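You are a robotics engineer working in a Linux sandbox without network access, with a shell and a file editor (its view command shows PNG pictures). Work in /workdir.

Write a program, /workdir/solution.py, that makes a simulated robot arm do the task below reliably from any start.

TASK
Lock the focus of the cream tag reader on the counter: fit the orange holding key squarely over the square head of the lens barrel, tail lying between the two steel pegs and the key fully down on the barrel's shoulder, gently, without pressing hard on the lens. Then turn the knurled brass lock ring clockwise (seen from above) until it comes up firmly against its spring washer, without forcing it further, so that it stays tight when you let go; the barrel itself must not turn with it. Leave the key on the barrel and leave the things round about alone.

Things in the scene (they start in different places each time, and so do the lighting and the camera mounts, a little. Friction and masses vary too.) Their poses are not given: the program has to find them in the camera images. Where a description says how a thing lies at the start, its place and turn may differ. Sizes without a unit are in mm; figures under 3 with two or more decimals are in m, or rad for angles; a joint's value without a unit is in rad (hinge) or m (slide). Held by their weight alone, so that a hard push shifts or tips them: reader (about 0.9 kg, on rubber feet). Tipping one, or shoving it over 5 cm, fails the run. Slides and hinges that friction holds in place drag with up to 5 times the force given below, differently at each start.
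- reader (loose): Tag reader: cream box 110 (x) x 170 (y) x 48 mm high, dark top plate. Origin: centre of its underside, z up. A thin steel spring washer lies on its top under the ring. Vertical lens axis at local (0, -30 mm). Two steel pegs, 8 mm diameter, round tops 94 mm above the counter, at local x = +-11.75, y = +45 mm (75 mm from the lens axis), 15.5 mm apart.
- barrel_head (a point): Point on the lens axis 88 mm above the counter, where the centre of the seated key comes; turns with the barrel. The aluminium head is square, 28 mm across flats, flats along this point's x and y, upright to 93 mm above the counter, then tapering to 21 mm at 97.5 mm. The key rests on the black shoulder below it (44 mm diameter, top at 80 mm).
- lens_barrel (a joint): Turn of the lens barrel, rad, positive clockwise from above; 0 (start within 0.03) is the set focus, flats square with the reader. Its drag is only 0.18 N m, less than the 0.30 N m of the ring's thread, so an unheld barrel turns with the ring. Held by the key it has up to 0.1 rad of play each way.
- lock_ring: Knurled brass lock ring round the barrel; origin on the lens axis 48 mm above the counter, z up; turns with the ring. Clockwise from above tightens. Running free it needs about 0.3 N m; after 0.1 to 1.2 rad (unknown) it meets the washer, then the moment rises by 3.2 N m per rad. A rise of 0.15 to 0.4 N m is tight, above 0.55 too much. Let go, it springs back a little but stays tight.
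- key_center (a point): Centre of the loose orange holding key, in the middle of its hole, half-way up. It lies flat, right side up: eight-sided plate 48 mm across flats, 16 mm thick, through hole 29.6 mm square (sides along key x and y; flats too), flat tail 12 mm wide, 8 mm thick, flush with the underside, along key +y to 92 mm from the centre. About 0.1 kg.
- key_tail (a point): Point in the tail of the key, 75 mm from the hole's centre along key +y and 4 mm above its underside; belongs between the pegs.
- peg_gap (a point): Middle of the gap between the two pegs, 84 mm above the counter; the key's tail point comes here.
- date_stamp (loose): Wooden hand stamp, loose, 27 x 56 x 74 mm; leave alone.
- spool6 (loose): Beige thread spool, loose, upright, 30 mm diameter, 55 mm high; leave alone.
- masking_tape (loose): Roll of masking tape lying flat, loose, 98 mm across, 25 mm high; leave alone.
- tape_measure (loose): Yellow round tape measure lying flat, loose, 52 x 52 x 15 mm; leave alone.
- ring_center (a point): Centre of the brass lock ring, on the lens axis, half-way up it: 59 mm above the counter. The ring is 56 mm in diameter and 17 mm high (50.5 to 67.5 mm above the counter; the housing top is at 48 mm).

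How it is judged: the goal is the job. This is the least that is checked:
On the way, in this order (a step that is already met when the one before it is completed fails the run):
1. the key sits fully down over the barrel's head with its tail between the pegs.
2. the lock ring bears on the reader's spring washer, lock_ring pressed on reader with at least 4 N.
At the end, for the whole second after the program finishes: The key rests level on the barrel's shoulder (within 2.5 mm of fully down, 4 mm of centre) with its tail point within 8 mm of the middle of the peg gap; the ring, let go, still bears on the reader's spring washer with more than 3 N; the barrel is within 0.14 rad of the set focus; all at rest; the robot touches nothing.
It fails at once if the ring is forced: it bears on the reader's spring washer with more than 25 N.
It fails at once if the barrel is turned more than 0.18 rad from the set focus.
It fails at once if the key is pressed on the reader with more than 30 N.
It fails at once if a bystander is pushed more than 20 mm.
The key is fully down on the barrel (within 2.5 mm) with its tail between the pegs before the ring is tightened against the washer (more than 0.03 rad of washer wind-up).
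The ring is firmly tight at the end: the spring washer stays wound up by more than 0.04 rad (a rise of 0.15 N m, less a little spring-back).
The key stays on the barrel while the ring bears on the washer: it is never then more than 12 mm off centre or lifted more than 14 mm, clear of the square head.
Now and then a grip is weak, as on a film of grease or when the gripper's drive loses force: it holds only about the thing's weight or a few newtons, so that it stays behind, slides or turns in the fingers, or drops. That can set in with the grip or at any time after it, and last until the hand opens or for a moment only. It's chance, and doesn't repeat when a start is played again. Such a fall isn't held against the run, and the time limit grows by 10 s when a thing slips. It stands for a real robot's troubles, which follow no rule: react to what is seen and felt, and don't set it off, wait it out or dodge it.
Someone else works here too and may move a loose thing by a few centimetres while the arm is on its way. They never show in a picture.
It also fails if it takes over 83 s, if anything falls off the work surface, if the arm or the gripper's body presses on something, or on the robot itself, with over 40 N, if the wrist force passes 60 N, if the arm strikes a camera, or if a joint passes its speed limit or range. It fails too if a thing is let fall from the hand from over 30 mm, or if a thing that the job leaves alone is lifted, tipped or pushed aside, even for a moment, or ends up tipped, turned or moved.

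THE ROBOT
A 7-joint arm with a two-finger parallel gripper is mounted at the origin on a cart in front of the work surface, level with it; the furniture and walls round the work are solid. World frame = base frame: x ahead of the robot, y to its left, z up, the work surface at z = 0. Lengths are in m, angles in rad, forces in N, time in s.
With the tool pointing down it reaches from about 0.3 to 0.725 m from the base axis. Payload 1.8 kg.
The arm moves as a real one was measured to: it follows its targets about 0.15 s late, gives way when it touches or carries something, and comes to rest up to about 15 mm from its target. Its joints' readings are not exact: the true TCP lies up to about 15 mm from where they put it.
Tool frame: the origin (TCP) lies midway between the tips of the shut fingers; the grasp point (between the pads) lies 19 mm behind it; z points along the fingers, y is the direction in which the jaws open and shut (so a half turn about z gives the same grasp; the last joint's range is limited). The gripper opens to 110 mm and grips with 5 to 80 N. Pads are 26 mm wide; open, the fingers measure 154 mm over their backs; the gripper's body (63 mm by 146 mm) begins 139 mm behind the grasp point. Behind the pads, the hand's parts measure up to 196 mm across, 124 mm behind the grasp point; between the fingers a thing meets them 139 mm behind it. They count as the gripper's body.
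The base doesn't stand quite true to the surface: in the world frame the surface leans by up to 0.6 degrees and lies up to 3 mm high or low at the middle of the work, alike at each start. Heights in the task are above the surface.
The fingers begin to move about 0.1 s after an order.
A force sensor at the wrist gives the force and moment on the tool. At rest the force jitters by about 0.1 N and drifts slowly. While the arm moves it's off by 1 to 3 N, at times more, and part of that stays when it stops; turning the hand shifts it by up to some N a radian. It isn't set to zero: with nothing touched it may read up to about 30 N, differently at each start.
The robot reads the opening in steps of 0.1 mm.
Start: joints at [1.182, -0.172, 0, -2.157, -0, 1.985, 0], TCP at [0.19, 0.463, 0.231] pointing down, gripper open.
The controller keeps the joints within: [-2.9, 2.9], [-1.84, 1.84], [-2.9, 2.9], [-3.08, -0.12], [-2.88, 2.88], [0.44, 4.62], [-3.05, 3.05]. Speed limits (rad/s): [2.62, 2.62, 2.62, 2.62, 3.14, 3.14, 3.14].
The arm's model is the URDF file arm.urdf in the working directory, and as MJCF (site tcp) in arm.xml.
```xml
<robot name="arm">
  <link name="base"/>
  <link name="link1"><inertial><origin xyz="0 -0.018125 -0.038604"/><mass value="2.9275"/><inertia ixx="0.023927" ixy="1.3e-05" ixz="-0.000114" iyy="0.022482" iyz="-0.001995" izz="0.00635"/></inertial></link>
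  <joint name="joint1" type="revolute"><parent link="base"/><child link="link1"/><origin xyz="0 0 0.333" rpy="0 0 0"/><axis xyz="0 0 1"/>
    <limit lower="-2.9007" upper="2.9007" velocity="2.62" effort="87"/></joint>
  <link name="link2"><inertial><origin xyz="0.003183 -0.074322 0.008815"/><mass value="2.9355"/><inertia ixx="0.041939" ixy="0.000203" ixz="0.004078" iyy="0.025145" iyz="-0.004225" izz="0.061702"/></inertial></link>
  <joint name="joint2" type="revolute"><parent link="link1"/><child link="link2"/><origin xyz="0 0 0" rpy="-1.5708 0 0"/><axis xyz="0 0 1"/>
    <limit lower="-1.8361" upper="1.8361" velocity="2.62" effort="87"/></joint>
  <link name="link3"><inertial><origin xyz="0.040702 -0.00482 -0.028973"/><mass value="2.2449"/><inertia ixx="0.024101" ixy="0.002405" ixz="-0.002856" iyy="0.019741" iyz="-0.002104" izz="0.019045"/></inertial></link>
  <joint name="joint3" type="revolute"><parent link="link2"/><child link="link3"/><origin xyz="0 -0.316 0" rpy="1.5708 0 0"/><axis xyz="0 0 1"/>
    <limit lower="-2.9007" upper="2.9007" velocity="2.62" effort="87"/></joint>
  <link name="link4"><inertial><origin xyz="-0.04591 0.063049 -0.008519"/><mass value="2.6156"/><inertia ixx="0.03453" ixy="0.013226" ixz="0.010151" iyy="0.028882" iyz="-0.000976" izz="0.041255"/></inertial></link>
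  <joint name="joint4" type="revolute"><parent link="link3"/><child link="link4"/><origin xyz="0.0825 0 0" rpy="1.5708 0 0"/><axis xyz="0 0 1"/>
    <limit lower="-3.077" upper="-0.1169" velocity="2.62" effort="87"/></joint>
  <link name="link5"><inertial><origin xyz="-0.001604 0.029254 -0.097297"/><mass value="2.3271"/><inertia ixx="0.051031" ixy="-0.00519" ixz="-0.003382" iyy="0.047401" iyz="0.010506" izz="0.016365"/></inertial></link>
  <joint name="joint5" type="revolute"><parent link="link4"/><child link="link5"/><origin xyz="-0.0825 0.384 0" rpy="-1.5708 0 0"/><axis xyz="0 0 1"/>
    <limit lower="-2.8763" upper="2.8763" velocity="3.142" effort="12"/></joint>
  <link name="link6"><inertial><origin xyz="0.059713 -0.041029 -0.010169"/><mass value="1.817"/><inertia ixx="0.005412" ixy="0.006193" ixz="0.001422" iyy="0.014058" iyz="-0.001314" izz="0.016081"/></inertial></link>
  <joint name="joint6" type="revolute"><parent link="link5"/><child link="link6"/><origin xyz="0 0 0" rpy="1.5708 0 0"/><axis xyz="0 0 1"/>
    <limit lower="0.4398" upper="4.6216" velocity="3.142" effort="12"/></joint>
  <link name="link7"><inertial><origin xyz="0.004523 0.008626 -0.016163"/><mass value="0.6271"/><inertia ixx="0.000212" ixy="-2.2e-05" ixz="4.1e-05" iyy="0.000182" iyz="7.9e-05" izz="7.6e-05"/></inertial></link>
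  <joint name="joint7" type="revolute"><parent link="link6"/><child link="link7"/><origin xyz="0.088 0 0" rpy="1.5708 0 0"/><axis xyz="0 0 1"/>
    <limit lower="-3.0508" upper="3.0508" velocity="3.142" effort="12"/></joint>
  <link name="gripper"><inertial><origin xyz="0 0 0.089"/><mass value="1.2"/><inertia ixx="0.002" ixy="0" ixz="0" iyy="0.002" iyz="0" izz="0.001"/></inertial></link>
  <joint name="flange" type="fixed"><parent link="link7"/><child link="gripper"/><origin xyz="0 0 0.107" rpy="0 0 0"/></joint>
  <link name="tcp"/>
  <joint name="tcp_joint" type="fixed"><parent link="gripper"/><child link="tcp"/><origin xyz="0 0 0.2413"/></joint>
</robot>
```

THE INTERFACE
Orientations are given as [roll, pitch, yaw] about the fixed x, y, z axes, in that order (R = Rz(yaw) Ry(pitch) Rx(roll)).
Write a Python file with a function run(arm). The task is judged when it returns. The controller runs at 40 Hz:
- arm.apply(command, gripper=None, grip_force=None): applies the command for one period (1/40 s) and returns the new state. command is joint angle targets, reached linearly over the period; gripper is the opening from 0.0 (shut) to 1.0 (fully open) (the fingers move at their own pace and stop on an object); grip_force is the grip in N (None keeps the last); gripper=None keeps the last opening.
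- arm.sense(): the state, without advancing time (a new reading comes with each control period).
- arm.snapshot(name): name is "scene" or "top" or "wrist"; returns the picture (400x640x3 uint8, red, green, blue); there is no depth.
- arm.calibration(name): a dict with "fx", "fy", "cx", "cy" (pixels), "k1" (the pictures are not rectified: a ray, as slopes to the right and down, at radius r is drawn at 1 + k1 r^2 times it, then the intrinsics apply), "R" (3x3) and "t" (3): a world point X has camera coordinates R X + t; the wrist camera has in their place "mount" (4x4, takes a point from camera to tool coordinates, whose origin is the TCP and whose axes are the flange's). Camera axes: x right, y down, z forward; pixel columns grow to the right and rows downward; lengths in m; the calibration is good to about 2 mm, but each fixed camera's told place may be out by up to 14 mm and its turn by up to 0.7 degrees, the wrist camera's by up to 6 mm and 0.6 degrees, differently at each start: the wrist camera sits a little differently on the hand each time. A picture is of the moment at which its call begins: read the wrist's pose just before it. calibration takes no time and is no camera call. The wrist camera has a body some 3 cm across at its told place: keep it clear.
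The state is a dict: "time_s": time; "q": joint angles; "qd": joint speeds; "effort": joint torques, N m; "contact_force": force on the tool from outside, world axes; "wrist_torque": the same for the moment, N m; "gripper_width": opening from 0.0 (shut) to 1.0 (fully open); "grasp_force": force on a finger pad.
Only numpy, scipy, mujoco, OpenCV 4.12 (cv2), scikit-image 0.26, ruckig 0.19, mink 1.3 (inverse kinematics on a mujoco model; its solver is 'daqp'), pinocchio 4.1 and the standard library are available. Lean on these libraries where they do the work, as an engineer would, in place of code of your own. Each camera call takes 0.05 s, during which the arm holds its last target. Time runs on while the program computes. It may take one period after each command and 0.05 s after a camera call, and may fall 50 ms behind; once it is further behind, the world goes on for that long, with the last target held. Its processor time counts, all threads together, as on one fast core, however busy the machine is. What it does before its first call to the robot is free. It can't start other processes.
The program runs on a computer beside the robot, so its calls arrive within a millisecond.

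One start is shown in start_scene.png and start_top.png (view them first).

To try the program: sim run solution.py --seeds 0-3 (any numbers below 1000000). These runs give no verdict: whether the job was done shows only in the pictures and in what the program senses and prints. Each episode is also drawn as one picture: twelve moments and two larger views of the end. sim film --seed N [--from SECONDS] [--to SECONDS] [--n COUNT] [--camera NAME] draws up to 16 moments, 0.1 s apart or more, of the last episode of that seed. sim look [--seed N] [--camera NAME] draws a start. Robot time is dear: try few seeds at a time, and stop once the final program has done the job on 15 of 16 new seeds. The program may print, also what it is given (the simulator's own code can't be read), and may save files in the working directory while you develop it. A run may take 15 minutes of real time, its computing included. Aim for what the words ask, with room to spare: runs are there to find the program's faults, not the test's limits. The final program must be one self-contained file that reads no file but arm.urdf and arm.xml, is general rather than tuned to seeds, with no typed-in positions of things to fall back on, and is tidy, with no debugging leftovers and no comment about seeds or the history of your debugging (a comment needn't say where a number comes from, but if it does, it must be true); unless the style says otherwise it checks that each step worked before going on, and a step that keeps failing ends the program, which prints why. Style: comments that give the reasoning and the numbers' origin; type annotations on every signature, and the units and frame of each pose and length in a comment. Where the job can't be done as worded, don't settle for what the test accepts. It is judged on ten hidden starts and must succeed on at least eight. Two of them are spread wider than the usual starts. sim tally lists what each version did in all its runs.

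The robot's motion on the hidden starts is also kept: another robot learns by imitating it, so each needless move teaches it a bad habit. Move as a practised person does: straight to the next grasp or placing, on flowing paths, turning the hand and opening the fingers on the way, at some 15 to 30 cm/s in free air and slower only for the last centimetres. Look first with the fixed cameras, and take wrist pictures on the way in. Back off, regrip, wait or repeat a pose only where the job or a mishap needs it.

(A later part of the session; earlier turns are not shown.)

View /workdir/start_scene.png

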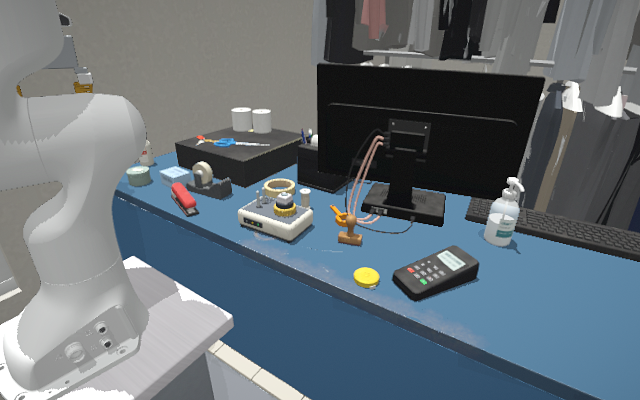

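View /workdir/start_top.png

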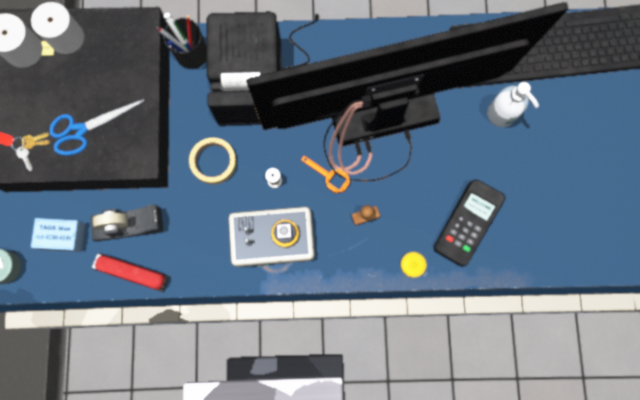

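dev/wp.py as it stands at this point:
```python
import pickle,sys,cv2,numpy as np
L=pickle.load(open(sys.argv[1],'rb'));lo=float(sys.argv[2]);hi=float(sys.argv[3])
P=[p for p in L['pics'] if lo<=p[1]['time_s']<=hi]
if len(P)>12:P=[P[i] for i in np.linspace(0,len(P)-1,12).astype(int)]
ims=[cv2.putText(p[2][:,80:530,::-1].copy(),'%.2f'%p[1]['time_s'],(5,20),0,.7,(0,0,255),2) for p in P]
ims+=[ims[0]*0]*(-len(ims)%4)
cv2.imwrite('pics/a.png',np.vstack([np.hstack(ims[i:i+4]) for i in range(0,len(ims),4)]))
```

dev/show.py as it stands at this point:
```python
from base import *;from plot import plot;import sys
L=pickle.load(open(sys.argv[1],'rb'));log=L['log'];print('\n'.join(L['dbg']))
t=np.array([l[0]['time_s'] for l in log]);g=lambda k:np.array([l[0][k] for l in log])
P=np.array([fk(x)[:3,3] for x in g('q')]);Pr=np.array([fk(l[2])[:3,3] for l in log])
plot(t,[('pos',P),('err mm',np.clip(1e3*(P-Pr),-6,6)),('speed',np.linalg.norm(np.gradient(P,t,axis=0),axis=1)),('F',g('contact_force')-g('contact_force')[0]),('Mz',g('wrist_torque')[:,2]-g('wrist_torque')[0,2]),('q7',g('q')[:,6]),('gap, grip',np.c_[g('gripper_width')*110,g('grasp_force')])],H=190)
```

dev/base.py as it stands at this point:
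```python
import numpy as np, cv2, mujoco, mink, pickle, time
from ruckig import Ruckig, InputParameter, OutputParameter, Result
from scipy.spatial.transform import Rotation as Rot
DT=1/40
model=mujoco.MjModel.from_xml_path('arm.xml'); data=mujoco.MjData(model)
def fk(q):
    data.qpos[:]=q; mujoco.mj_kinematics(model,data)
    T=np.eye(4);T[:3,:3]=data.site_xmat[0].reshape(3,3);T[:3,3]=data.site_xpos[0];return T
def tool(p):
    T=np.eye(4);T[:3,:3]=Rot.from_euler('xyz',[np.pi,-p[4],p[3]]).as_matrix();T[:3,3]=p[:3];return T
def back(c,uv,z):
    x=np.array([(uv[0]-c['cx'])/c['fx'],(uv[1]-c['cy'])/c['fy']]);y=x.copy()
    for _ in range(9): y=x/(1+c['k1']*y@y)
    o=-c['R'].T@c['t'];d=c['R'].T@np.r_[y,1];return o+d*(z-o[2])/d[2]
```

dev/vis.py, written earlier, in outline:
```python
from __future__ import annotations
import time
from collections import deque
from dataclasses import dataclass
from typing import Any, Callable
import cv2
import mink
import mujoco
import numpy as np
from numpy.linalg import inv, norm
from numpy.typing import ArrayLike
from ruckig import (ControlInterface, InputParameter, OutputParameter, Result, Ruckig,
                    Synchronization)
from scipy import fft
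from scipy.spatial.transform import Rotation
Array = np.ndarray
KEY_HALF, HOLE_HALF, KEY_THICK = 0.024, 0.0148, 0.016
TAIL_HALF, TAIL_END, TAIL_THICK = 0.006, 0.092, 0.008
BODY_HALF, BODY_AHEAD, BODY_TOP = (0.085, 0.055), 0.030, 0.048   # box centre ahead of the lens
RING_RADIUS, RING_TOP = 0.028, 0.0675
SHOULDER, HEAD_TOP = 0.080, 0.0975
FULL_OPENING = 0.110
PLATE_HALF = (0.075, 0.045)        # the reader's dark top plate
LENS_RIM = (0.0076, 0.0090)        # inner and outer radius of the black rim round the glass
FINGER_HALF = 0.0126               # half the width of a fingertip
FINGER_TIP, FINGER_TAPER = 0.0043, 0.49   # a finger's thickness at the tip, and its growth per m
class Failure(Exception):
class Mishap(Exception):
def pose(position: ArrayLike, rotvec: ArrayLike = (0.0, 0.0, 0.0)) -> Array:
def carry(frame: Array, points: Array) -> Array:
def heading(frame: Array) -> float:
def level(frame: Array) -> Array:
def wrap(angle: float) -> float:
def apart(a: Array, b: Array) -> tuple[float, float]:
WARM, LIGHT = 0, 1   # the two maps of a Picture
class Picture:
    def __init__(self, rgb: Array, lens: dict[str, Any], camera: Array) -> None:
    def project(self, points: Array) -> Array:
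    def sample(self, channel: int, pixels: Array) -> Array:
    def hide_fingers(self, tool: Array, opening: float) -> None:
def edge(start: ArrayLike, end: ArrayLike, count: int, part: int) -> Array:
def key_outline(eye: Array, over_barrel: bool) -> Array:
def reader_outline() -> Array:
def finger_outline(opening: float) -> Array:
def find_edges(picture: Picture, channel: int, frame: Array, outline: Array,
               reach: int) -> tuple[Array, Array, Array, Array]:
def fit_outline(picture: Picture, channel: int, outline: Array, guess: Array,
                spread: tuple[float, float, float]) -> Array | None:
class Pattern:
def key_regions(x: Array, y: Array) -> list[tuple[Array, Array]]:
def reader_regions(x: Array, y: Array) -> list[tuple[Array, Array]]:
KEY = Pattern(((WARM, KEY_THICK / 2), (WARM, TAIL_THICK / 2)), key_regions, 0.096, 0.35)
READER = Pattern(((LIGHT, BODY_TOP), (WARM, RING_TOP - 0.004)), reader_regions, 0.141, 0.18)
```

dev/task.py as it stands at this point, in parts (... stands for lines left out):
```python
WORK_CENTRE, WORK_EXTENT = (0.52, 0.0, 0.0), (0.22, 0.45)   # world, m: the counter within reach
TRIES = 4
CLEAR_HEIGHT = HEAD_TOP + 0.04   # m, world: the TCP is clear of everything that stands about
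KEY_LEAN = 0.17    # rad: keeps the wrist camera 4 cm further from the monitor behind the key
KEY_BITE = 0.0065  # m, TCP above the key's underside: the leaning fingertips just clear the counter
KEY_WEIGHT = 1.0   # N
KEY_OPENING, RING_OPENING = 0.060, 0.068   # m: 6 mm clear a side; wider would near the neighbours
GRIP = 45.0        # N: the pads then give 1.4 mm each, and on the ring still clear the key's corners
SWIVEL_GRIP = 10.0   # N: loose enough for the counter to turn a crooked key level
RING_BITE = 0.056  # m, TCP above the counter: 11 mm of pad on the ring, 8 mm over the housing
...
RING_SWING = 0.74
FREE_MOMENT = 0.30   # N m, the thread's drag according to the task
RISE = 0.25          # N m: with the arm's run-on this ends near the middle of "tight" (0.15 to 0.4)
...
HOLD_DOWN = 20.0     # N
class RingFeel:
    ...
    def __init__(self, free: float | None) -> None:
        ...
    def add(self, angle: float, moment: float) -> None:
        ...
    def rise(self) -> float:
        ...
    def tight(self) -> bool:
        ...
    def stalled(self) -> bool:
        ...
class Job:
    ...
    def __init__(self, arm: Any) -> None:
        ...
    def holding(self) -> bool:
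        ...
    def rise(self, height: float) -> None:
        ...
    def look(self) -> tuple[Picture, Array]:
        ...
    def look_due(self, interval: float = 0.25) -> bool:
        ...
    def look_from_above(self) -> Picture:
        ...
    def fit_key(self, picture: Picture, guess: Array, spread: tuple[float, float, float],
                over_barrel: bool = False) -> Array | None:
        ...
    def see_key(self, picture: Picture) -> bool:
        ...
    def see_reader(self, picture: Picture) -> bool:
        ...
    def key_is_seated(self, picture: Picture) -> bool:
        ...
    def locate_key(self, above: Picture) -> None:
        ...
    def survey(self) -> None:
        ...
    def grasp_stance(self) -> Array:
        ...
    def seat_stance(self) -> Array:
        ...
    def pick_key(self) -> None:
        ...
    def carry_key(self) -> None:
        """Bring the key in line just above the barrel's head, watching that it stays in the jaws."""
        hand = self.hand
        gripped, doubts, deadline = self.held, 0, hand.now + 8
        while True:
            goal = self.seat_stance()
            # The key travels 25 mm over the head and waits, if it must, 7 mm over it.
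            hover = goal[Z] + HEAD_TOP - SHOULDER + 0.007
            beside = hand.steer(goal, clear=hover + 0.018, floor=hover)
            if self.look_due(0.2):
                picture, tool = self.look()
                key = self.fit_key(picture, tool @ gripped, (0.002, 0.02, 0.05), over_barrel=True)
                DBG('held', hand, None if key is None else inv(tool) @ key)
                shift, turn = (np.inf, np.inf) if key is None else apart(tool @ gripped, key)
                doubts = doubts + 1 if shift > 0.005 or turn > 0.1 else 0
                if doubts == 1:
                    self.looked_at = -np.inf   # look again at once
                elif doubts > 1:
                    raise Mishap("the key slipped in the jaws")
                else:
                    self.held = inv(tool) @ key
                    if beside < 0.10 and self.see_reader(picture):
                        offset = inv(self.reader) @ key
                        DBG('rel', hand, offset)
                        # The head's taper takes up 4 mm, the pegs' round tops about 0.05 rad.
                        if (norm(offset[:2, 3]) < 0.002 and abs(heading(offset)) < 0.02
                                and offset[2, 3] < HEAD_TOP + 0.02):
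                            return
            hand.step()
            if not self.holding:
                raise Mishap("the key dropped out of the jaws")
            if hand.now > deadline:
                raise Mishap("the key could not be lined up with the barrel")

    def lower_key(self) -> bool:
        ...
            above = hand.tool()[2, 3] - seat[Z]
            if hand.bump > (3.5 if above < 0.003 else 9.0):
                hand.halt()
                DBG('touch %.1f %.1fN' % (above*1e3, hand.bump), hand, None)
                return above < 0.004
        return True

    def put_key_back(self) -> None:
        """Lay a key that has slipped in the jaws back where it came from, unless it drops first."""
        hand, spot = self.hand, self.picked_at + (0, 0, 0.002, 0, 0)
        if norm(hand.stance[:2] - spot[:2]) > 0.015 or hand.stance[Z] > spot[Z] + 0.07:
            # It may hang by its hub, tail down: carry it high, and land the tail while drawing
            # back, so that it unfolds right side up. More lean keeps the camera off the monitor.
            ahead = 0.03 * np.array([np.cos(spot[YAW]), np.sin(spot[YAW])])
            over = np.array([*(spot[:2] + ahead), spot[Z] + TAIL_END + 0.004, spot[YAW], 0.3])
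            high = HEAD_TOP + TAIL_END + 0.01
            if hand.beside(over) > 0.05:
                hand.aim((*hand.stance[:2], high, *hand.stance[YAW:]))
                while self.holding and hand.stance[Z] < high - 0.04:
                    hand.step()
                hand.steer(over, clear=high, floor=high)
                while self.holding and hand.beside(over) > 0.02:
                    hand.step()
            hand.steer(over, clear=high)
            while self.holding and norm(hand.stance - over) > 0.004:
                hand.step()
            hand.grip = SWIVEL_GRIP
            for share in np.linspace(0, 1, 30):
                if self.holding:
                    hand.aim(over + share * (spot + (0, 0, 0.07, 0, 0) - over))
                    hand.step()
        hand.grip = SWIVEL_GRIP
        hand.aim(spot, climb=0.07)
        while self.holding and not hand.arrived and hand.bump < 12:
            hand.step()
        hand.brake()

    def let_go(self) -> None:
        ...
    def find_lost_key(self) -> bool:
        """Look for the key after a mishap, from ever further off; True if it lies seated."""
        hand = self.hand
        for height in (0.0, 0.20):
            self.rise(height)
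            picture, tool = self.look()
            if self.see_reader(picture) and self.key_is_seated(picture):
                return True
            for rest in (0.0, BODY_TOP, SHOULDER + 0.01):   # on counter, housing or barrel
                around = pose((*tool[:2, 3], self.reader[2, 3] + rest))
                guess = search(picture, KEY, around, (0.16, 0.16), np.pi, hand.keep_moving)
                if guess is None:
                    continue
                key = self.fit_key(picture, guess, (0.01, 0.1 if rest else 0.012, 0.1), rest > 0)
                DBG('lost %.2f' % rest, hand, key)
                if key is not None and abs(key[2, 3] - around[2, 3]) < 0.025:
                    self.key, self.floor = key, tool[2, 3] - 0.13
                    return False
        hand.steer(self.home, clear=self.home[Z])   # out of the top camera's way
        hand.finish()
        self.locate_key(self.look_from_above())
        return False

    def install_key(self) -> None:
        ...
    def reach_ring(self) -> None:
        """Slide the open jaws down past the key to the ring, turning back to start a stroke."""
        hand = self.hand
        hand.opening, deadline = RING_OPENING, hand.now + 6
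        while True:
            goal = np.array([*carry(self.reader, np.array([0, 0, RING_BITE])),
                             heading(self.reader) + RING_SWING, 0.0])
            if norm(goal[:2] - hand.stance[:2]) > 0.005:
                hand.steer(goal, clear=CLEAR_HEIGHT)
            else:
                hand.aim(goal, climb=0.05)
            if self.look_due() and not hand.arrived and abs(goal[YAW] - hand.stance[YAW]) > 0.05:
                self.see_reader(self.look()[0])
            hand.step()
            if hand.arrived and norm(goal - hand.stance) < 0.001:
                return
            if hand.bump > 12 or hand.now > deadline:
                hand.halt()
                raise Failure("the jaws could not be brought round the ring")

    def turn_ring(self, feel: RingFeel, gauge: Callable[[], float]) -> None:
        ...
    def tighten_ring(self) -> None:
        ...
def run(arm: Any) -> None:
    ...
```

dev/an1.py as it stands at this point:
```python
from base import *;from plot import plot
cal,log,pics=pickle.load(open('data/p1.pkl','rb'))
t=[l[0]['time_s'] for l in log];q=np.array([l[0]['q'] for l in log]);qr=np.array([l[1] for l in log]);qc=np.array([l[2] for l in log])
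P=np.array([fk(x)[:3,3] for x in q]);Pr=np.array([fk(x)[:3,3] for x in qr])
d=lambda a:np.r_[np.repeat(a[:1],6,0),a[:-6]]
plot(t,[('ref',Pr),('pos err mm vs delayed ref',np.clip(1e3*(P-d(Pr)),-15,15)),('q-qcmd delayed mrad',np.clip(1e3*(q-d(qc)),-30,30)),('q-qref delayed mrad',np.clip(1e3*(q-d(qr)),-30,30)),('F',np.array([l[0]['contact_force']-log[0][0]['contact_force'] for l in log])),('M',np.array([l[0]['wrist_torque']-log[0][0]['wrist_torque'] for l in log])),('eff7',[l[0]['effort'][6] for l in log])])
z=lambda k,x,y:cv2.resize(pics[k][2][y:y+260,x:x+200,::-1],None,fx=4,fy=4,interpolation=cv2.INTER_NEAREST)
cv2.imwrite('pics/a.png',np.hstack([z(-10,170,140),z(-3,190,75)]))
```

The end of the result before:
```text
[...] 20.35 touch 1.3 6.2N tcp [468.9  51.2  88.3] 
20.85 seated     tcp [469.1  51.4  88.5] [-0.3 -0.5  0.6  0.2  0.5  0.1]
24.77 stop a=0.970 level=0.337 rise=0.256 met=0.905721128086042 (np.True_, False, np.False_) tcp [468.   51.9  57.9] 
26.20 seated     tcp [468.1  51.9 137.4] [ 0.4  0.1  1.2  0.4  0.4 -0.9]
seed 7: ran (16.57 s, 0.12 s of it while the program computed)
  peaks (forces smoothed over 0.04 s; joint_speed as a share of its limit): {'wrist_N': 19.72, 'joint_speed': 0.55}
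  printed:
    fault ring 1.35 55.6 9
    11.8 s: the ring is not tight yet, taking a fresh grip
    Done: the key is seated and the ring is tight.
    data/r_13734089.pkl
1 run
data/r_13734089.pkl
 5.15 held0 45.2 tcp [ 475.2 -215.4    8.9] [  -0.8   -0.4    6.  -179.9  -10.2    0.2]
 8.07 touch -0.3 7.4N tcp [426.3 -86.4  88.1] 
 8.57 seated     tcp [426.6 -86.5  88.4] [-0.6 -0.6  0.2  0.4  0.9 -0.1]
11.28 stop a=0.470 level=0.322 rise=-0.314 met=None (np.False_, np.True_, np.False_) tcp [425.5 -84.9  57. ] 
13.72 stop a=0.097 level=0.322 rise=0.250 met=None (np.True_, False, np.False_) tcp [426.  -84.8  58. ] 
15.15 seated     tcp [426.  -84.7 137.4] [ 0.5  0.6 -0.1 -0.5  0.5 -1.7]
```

```bash
cd /workdir; python dev/wp.py data/r_14843826.pkl 7.0 17.6; p=$(sim film --seed 24 --from 6.8 --to 14 --n 12 --camera scene | grep -o '/workdir/pics/[^ ]*png'); cp $p pics/b.png; python dev/show.py data/r_14843826.pkl | awk '$1>6.5 && $1<18'
```

View /workdir/pics/a.png

View /workdir/pics/b.png

```text
 6.60 held       tcp [ 445.1 -188.   126.7] [  -0.5   -0.3    4.8 -179.8  -10.3    0.3]
 6.85 held       tcp [ 451.8 -121.5  127.6] [  -0.5   -0.3    4.8 -179.7  -10.3    0.3]
 7.10 held       tcp [459.2 -54.5 126.8] [  -0.6   -0.3    4.8 -179.8  -10.3    0.3]
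 7.35 held       tcp [466.6   3.9 129. ] 
 7.47 held       tcp [469.   25.1 128.5] 
 8.35 reader     tcp [470.2  45.3 121.7] [469.1  49.6   1.4  -0.5   0.7  84.3]
 8.35 seated     tcp [470.2  45.3 121.7] 
 9.82 reader     tcp [469.7  45.1 199.8] [469.7  47.    0.6  -0.5   0.8  84. ]
 9.82 seated     tcp [469.7  45.1 199.8] 
15.07 reader     tcp [403.3  79.6 198. ] [472.1  50.2   4.6  -0.7   0.3  84.1]
15.38 key        tcp [442.1   8.2 173.6] [504.9 -79.1   6.9   0.    0.6   7. ]
15.62 key        tcp [470.5 -40.4 155. ] [505.  -79.3   5.2  -0.1   0.    7.4]
15.90 key        tcp [502.3 -75.3 135.8] [505.  -78.8   4.   -0.1  -0.3   7.4]
16.18 key        tcp [504.7 -79.   87.7] [504.7 -77.7   3.8  -0.4  -0.2   7.6]
16.45 key        tcp [504.2 -78.   39.4] [504.3 -75.9   3.2  -0.4  -0.4   7.7]
16.73 key        tcp [504.2 -76.   20.6] [503.9 -75.1   3.2  -0.3  -0.2   7.9]
17.00 key        tcp [503.6 -75.   10. ] [503.8 -74.9   3.3  -0.4  -0.4   7.8]
17.40 held0 45.2 tcp [503.6 -74.9   9.4] [  -0.9   -0.4    5.4 -180.   -10.2    0.2]
17.62 held       tcp [504.2 -74.7  13.1] [  -0.8   -0.4    5.1 -180.   -10.5    0.2]
17.85 held       tcp [503.3 -74.   49. ] [  -0.9   -0.3    5.1 -179.9  -10.6    0.1]
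```

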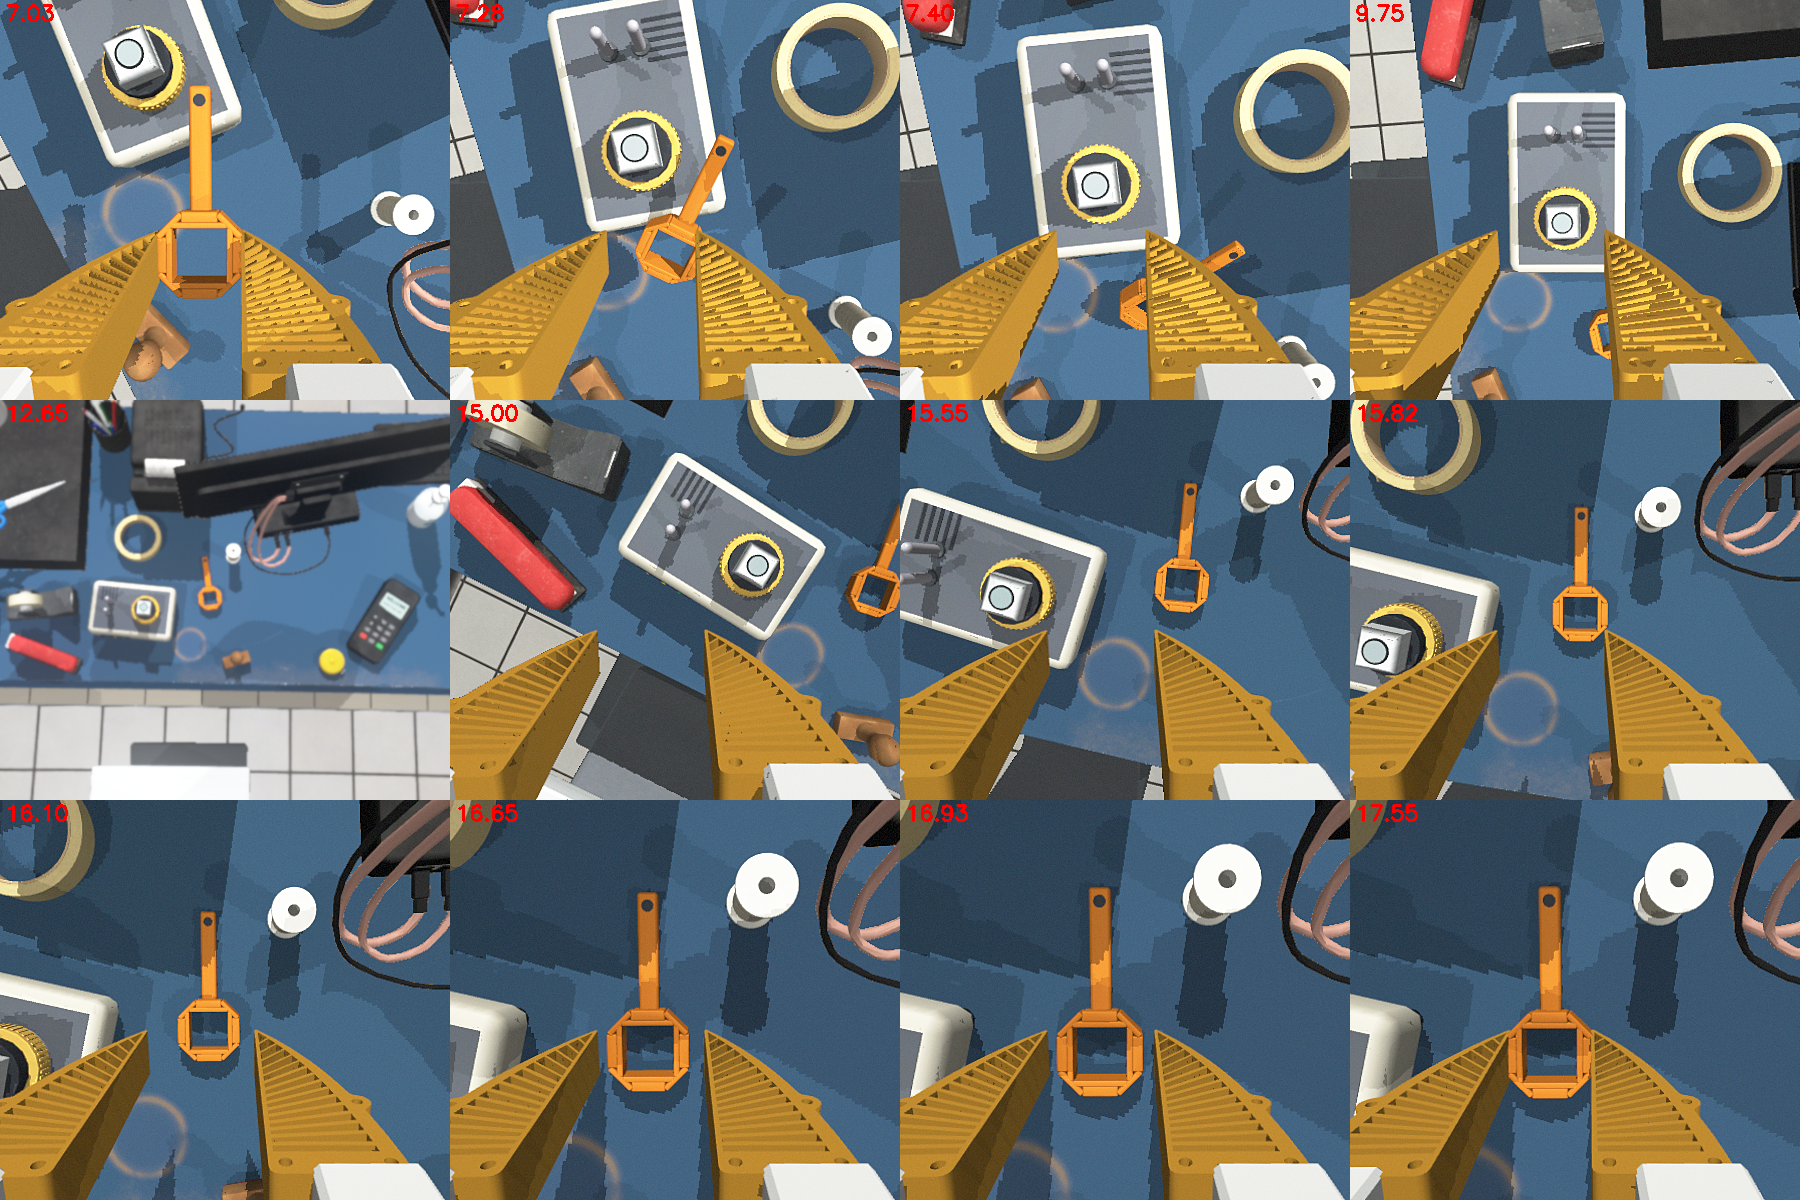

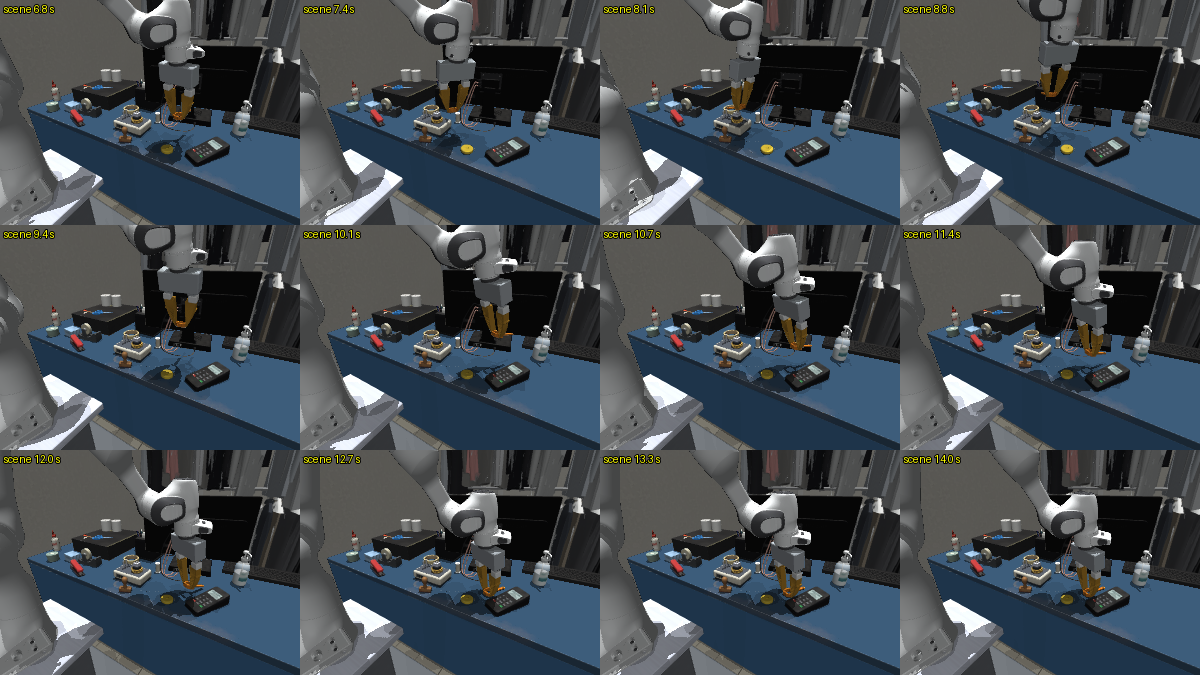

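```bash
cd /workdir; python - <<'E'
s=open('dev/task.py').read()
s=s.replace('''        for height in (0.0, 0.20):
            self.rise(height)
''','''        # The fingers hide the lower half of the picture, so the second look is from further back.
        yaw = self.picked_at[YAW]
        behind = self.key[:2, 3] - 0.07 * np.array([np.cos(yaw), np.sin(yaw)])
        for stance in (hand.stance, np.array([*behind, 0.20, yaw, KEY_LEAN])):
            hand.steer(stance, clear=stance[Z])
            hand.finish()
''').replace("pose((*tool[:2, 3], self.reader[2, 3] + rest))","pose((*self.key[:2, 3], self.reader[2, 3] + rest))")
s=s.replace("                    self.held = inv(tool) @ key\n","                    self.key, self.held = key, inv(tool) @ key\n")
s=s.replace('''        hand.aim(spot, climb=0.07)
        while self.holding and not hand.arrived and hand.bump < 12:
            hand.step()
''','''        hand.aim(spot, climb=0.07)
        while self.holding and not hand.arrived and hand.bump < 12:
            hand.step()
''')
s=s.replace('''    def put_key_back(self) -> None:''','''    def carry_on(self) -> bool:
        """Advance by a period if the key is still held, keeping track of where it would fall."""
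        if self.holding:
            self.key = self.hand.tool() @ self.held
            self.hand.step()
        return self.holding

    def put_key_back(self) -> None:''')
s=s.replace('''                while self.holding and hand.stance[Z] < high - 0.04:
                    hand.step()
''','''                self.carry_until(lambda: hand.stance[Z] > high - 0.04)
''').replace('''                while self.holding and hand.beside(over) > 0.02:
                    hand.step()
''','''                self.carry_until(lambda: hand.beside(over) < 0.02)
''').replace('''            while self.holding and norm(hand.stance - over) > 0.004:
                hand.step()
''','''            self.carry_until(lambda: norm(hand.stance - over) < 0.004)
''').replace('''        while self.holding and not hand.arrived and hand.bump < 12:
            hand.step()
''','''        self.carry_until(lambda: hand.arrived or hand.bump > 12)
''')
a=s.index("    def carry_on");b=s.index("    def put_key_back")
s=s[:a]+'''    def carry_until(self, done: Callable[[], bool]) -> None:
        """Move on until `done` or until the key drops, keeping track of where it would fall."""
        while self.holding and not done():
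            self.key = self.hand.tool() @ self.held
            self.hand.step()

'''+s[b:]
s=s.replace('''            goal = np.array([*carry(self.reader, np.array([0, 0, RING_BITE])),
                             heading(self.reader) + RING_SWING, 0.0])
''','''            centre = carry(self.reader, np.array([0, 0, RING_BITE]))
            # Joint 7 allows a heading of about 2.9 rad from the direction the arm reaches in.
            yaw = min(heading(self.reader) + RING_SWING, np.arctan2(centre[1], centre[0]) + 2.85)
            goal = np.array([*centre, yaw, 0.0])
''')
open('dev/task.py','w').write(s)
E
for s in $(seq 100 179); do p=$(sim look --seed $s --camera top | awk '{print $2}'); mv $p data/looktop_$s.png; done
cat > dev/an16.py <<'E'
from base import pickle;import glob;from vis import *
c=pickle.load(open('data/p1.pkl','rb'))[0]['top'];V=np.eye(4);V[:3,:3]=c['R'];V[:3,3]=c['t'];R=[];tiles=[]
import dataclasses
for f in sorted(glob.glob('data/looktop_*')):
    im=cv2.imread(f);p=Picture(im[:,:,::-1],c,inv(V))
    k=search(p,dataclasses.replace(KEY,least=KEY.least*1.25),pose((.52,0,0)),(.22,.45),np.pi,lambda:0);r=search(p,dataclasses.replace(READER,least=READER.least*1.25),pose((.52,0,0)),(.22,.45),np.pi,lambda:0)
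    if k is None or r is None:print(f,'weak',k is None,r is None);continue
    X,Y=np.meshgrid(np.arange(-.012,.0121,.002),np.r_[np.arange(-.12,-.031,.002),np.arange(.032,.12,.002)])
    w=p.sample(WARM,p.project(carry(k,np.dstack([X,Y,X*0+.02]))));d=np.abs(Y)[w>-.05];R.append([*k[:2,3],heading(k),*r[:2,3],heading(r),d.min() if len(d) else .12])
    X,Y=np.meshgrid(np.arange(.12,-.12,-.001),np.arange(.12,-.12,-.001),indexing='ij');tiles.append(cv2.putText(cv2.remap(im,p.project(carry(k,np.dstack([X,Y,X*0+.008]))).astype(np.float32),None,1),f[13:-4]+' %d'%(R[-1][-1]*1e3),(2,14),0,.5,(0,0,255)))
R=np.array(R);np.set_printoptions(precision=3,suppress=True);print(len(R),R.min(0),R.max(0),sep='\n');o=np.argsort(R[:,-1])[:21]
cv2.imwrite('pics/a.png',np.vstack([np.hstack([tiles[i] for i in o[j:j+7]]) for j in (0,7,14)]))
E
python dev/an16.py
```

View /workdir/pics/a.png

```text
92
[ 0.364 -0.33  -0.742  0.391 -0.267 -1.622  0.032]
[ 0.58  -0.081  0.938  0.571  0.072  1.898  0.12 ]
```

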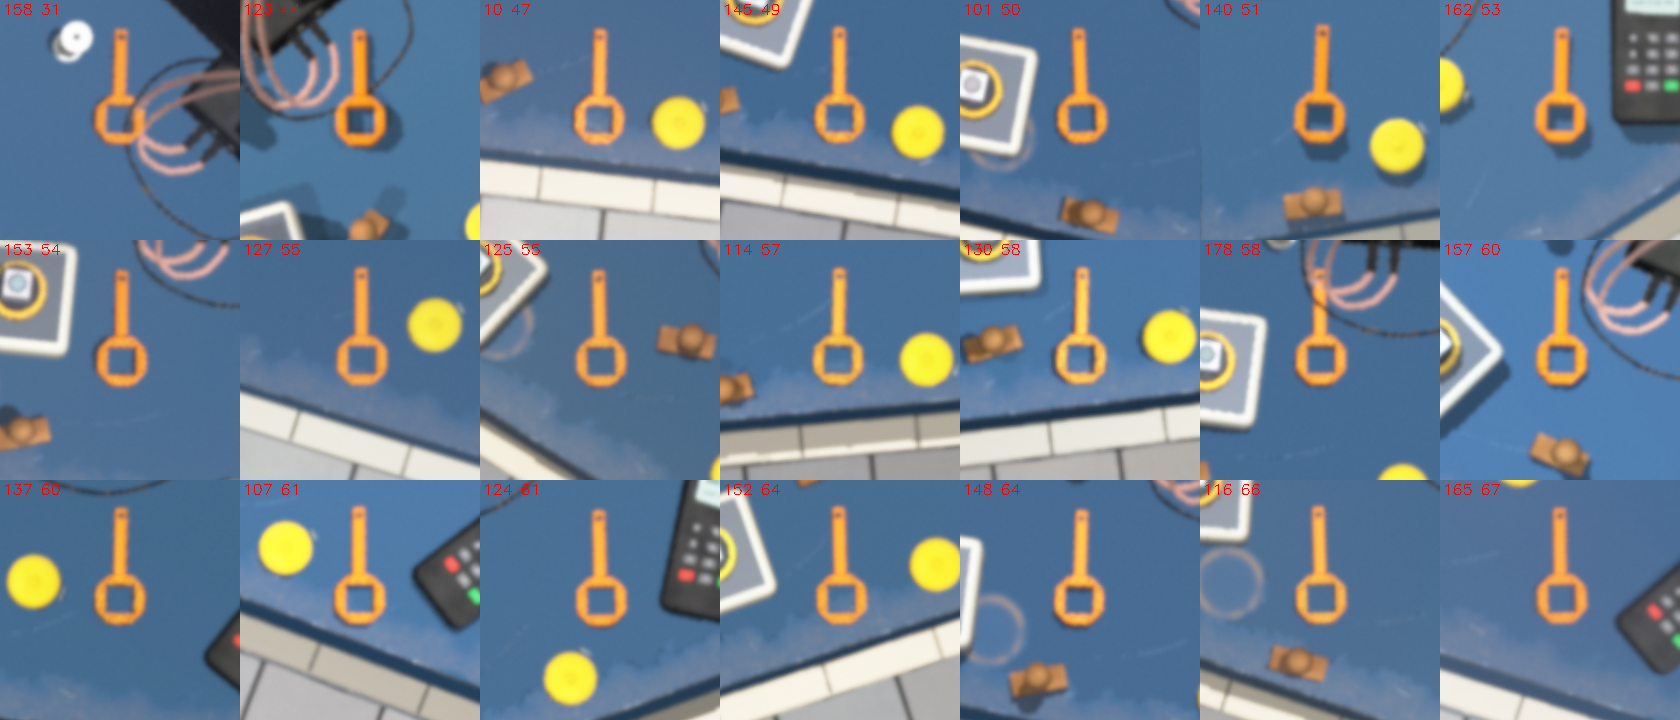

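```bash
cd /workdir; cat > dev/an17.py <<'E'
from base import pickle;import glob;from vis import *
from multiprocessing import Pool
c=pickle.load(open('data/p1.pkl','rb'))[0]['top'];V=np.eye(4);V[:3,:3]=c['R'];V[:3,3]=c['t']
def one(f):
    im=cv2.imread(f);p=Picture(im[:,:,::-1],c,inv(V));r=search(p,READER,pose((.52,0,0)),(.22,.45),np.pi,lambda:0)
    X,Y=np.meshgrid(np.arange(.13,-.08,-.001),np.arange(.075,-.075,-.001),indexing='ij')
    return f,r,cv2.putText(cv2.remap(im,p.project(carry(r,np.dstack([X,Y,X*0+.048]))).astype(np.float32),None,1),f[13:-4]+' %.2f'%heading(r),(2,14),0,.5,(0,0,255))
with Pool(4) as P:R=P.map(one,sorted(glob.glob('data/looktop_*')))
R.sort(key=lambda r:heading(r[1]));print([(f[13:-4],r[:2,3].round(2),round(heading(r),2)) for f,r,_ in R[:4]])
T=[r[2] for r in R]+[R[0][2]*0]*4;cv2.imwrite('pics/a.png',np.vstack([np.hstack(T[i:i+12]) for i in range(0,96,12)]))
E
OMP_NUM_THREADS=1 OPENBLAS_NUM_THREADS=1 python dev/an17.py
```

View /workdir/pics/a.png

```text
[('169', array([ 0.39, -0.27]), -1.62), ('11', array([ 0.48, -0.11]), 1.26), ('100', array([0.46, 0.02]), 1.34), ('104', array([ 0.48, -0.01]), 1.34)]
```

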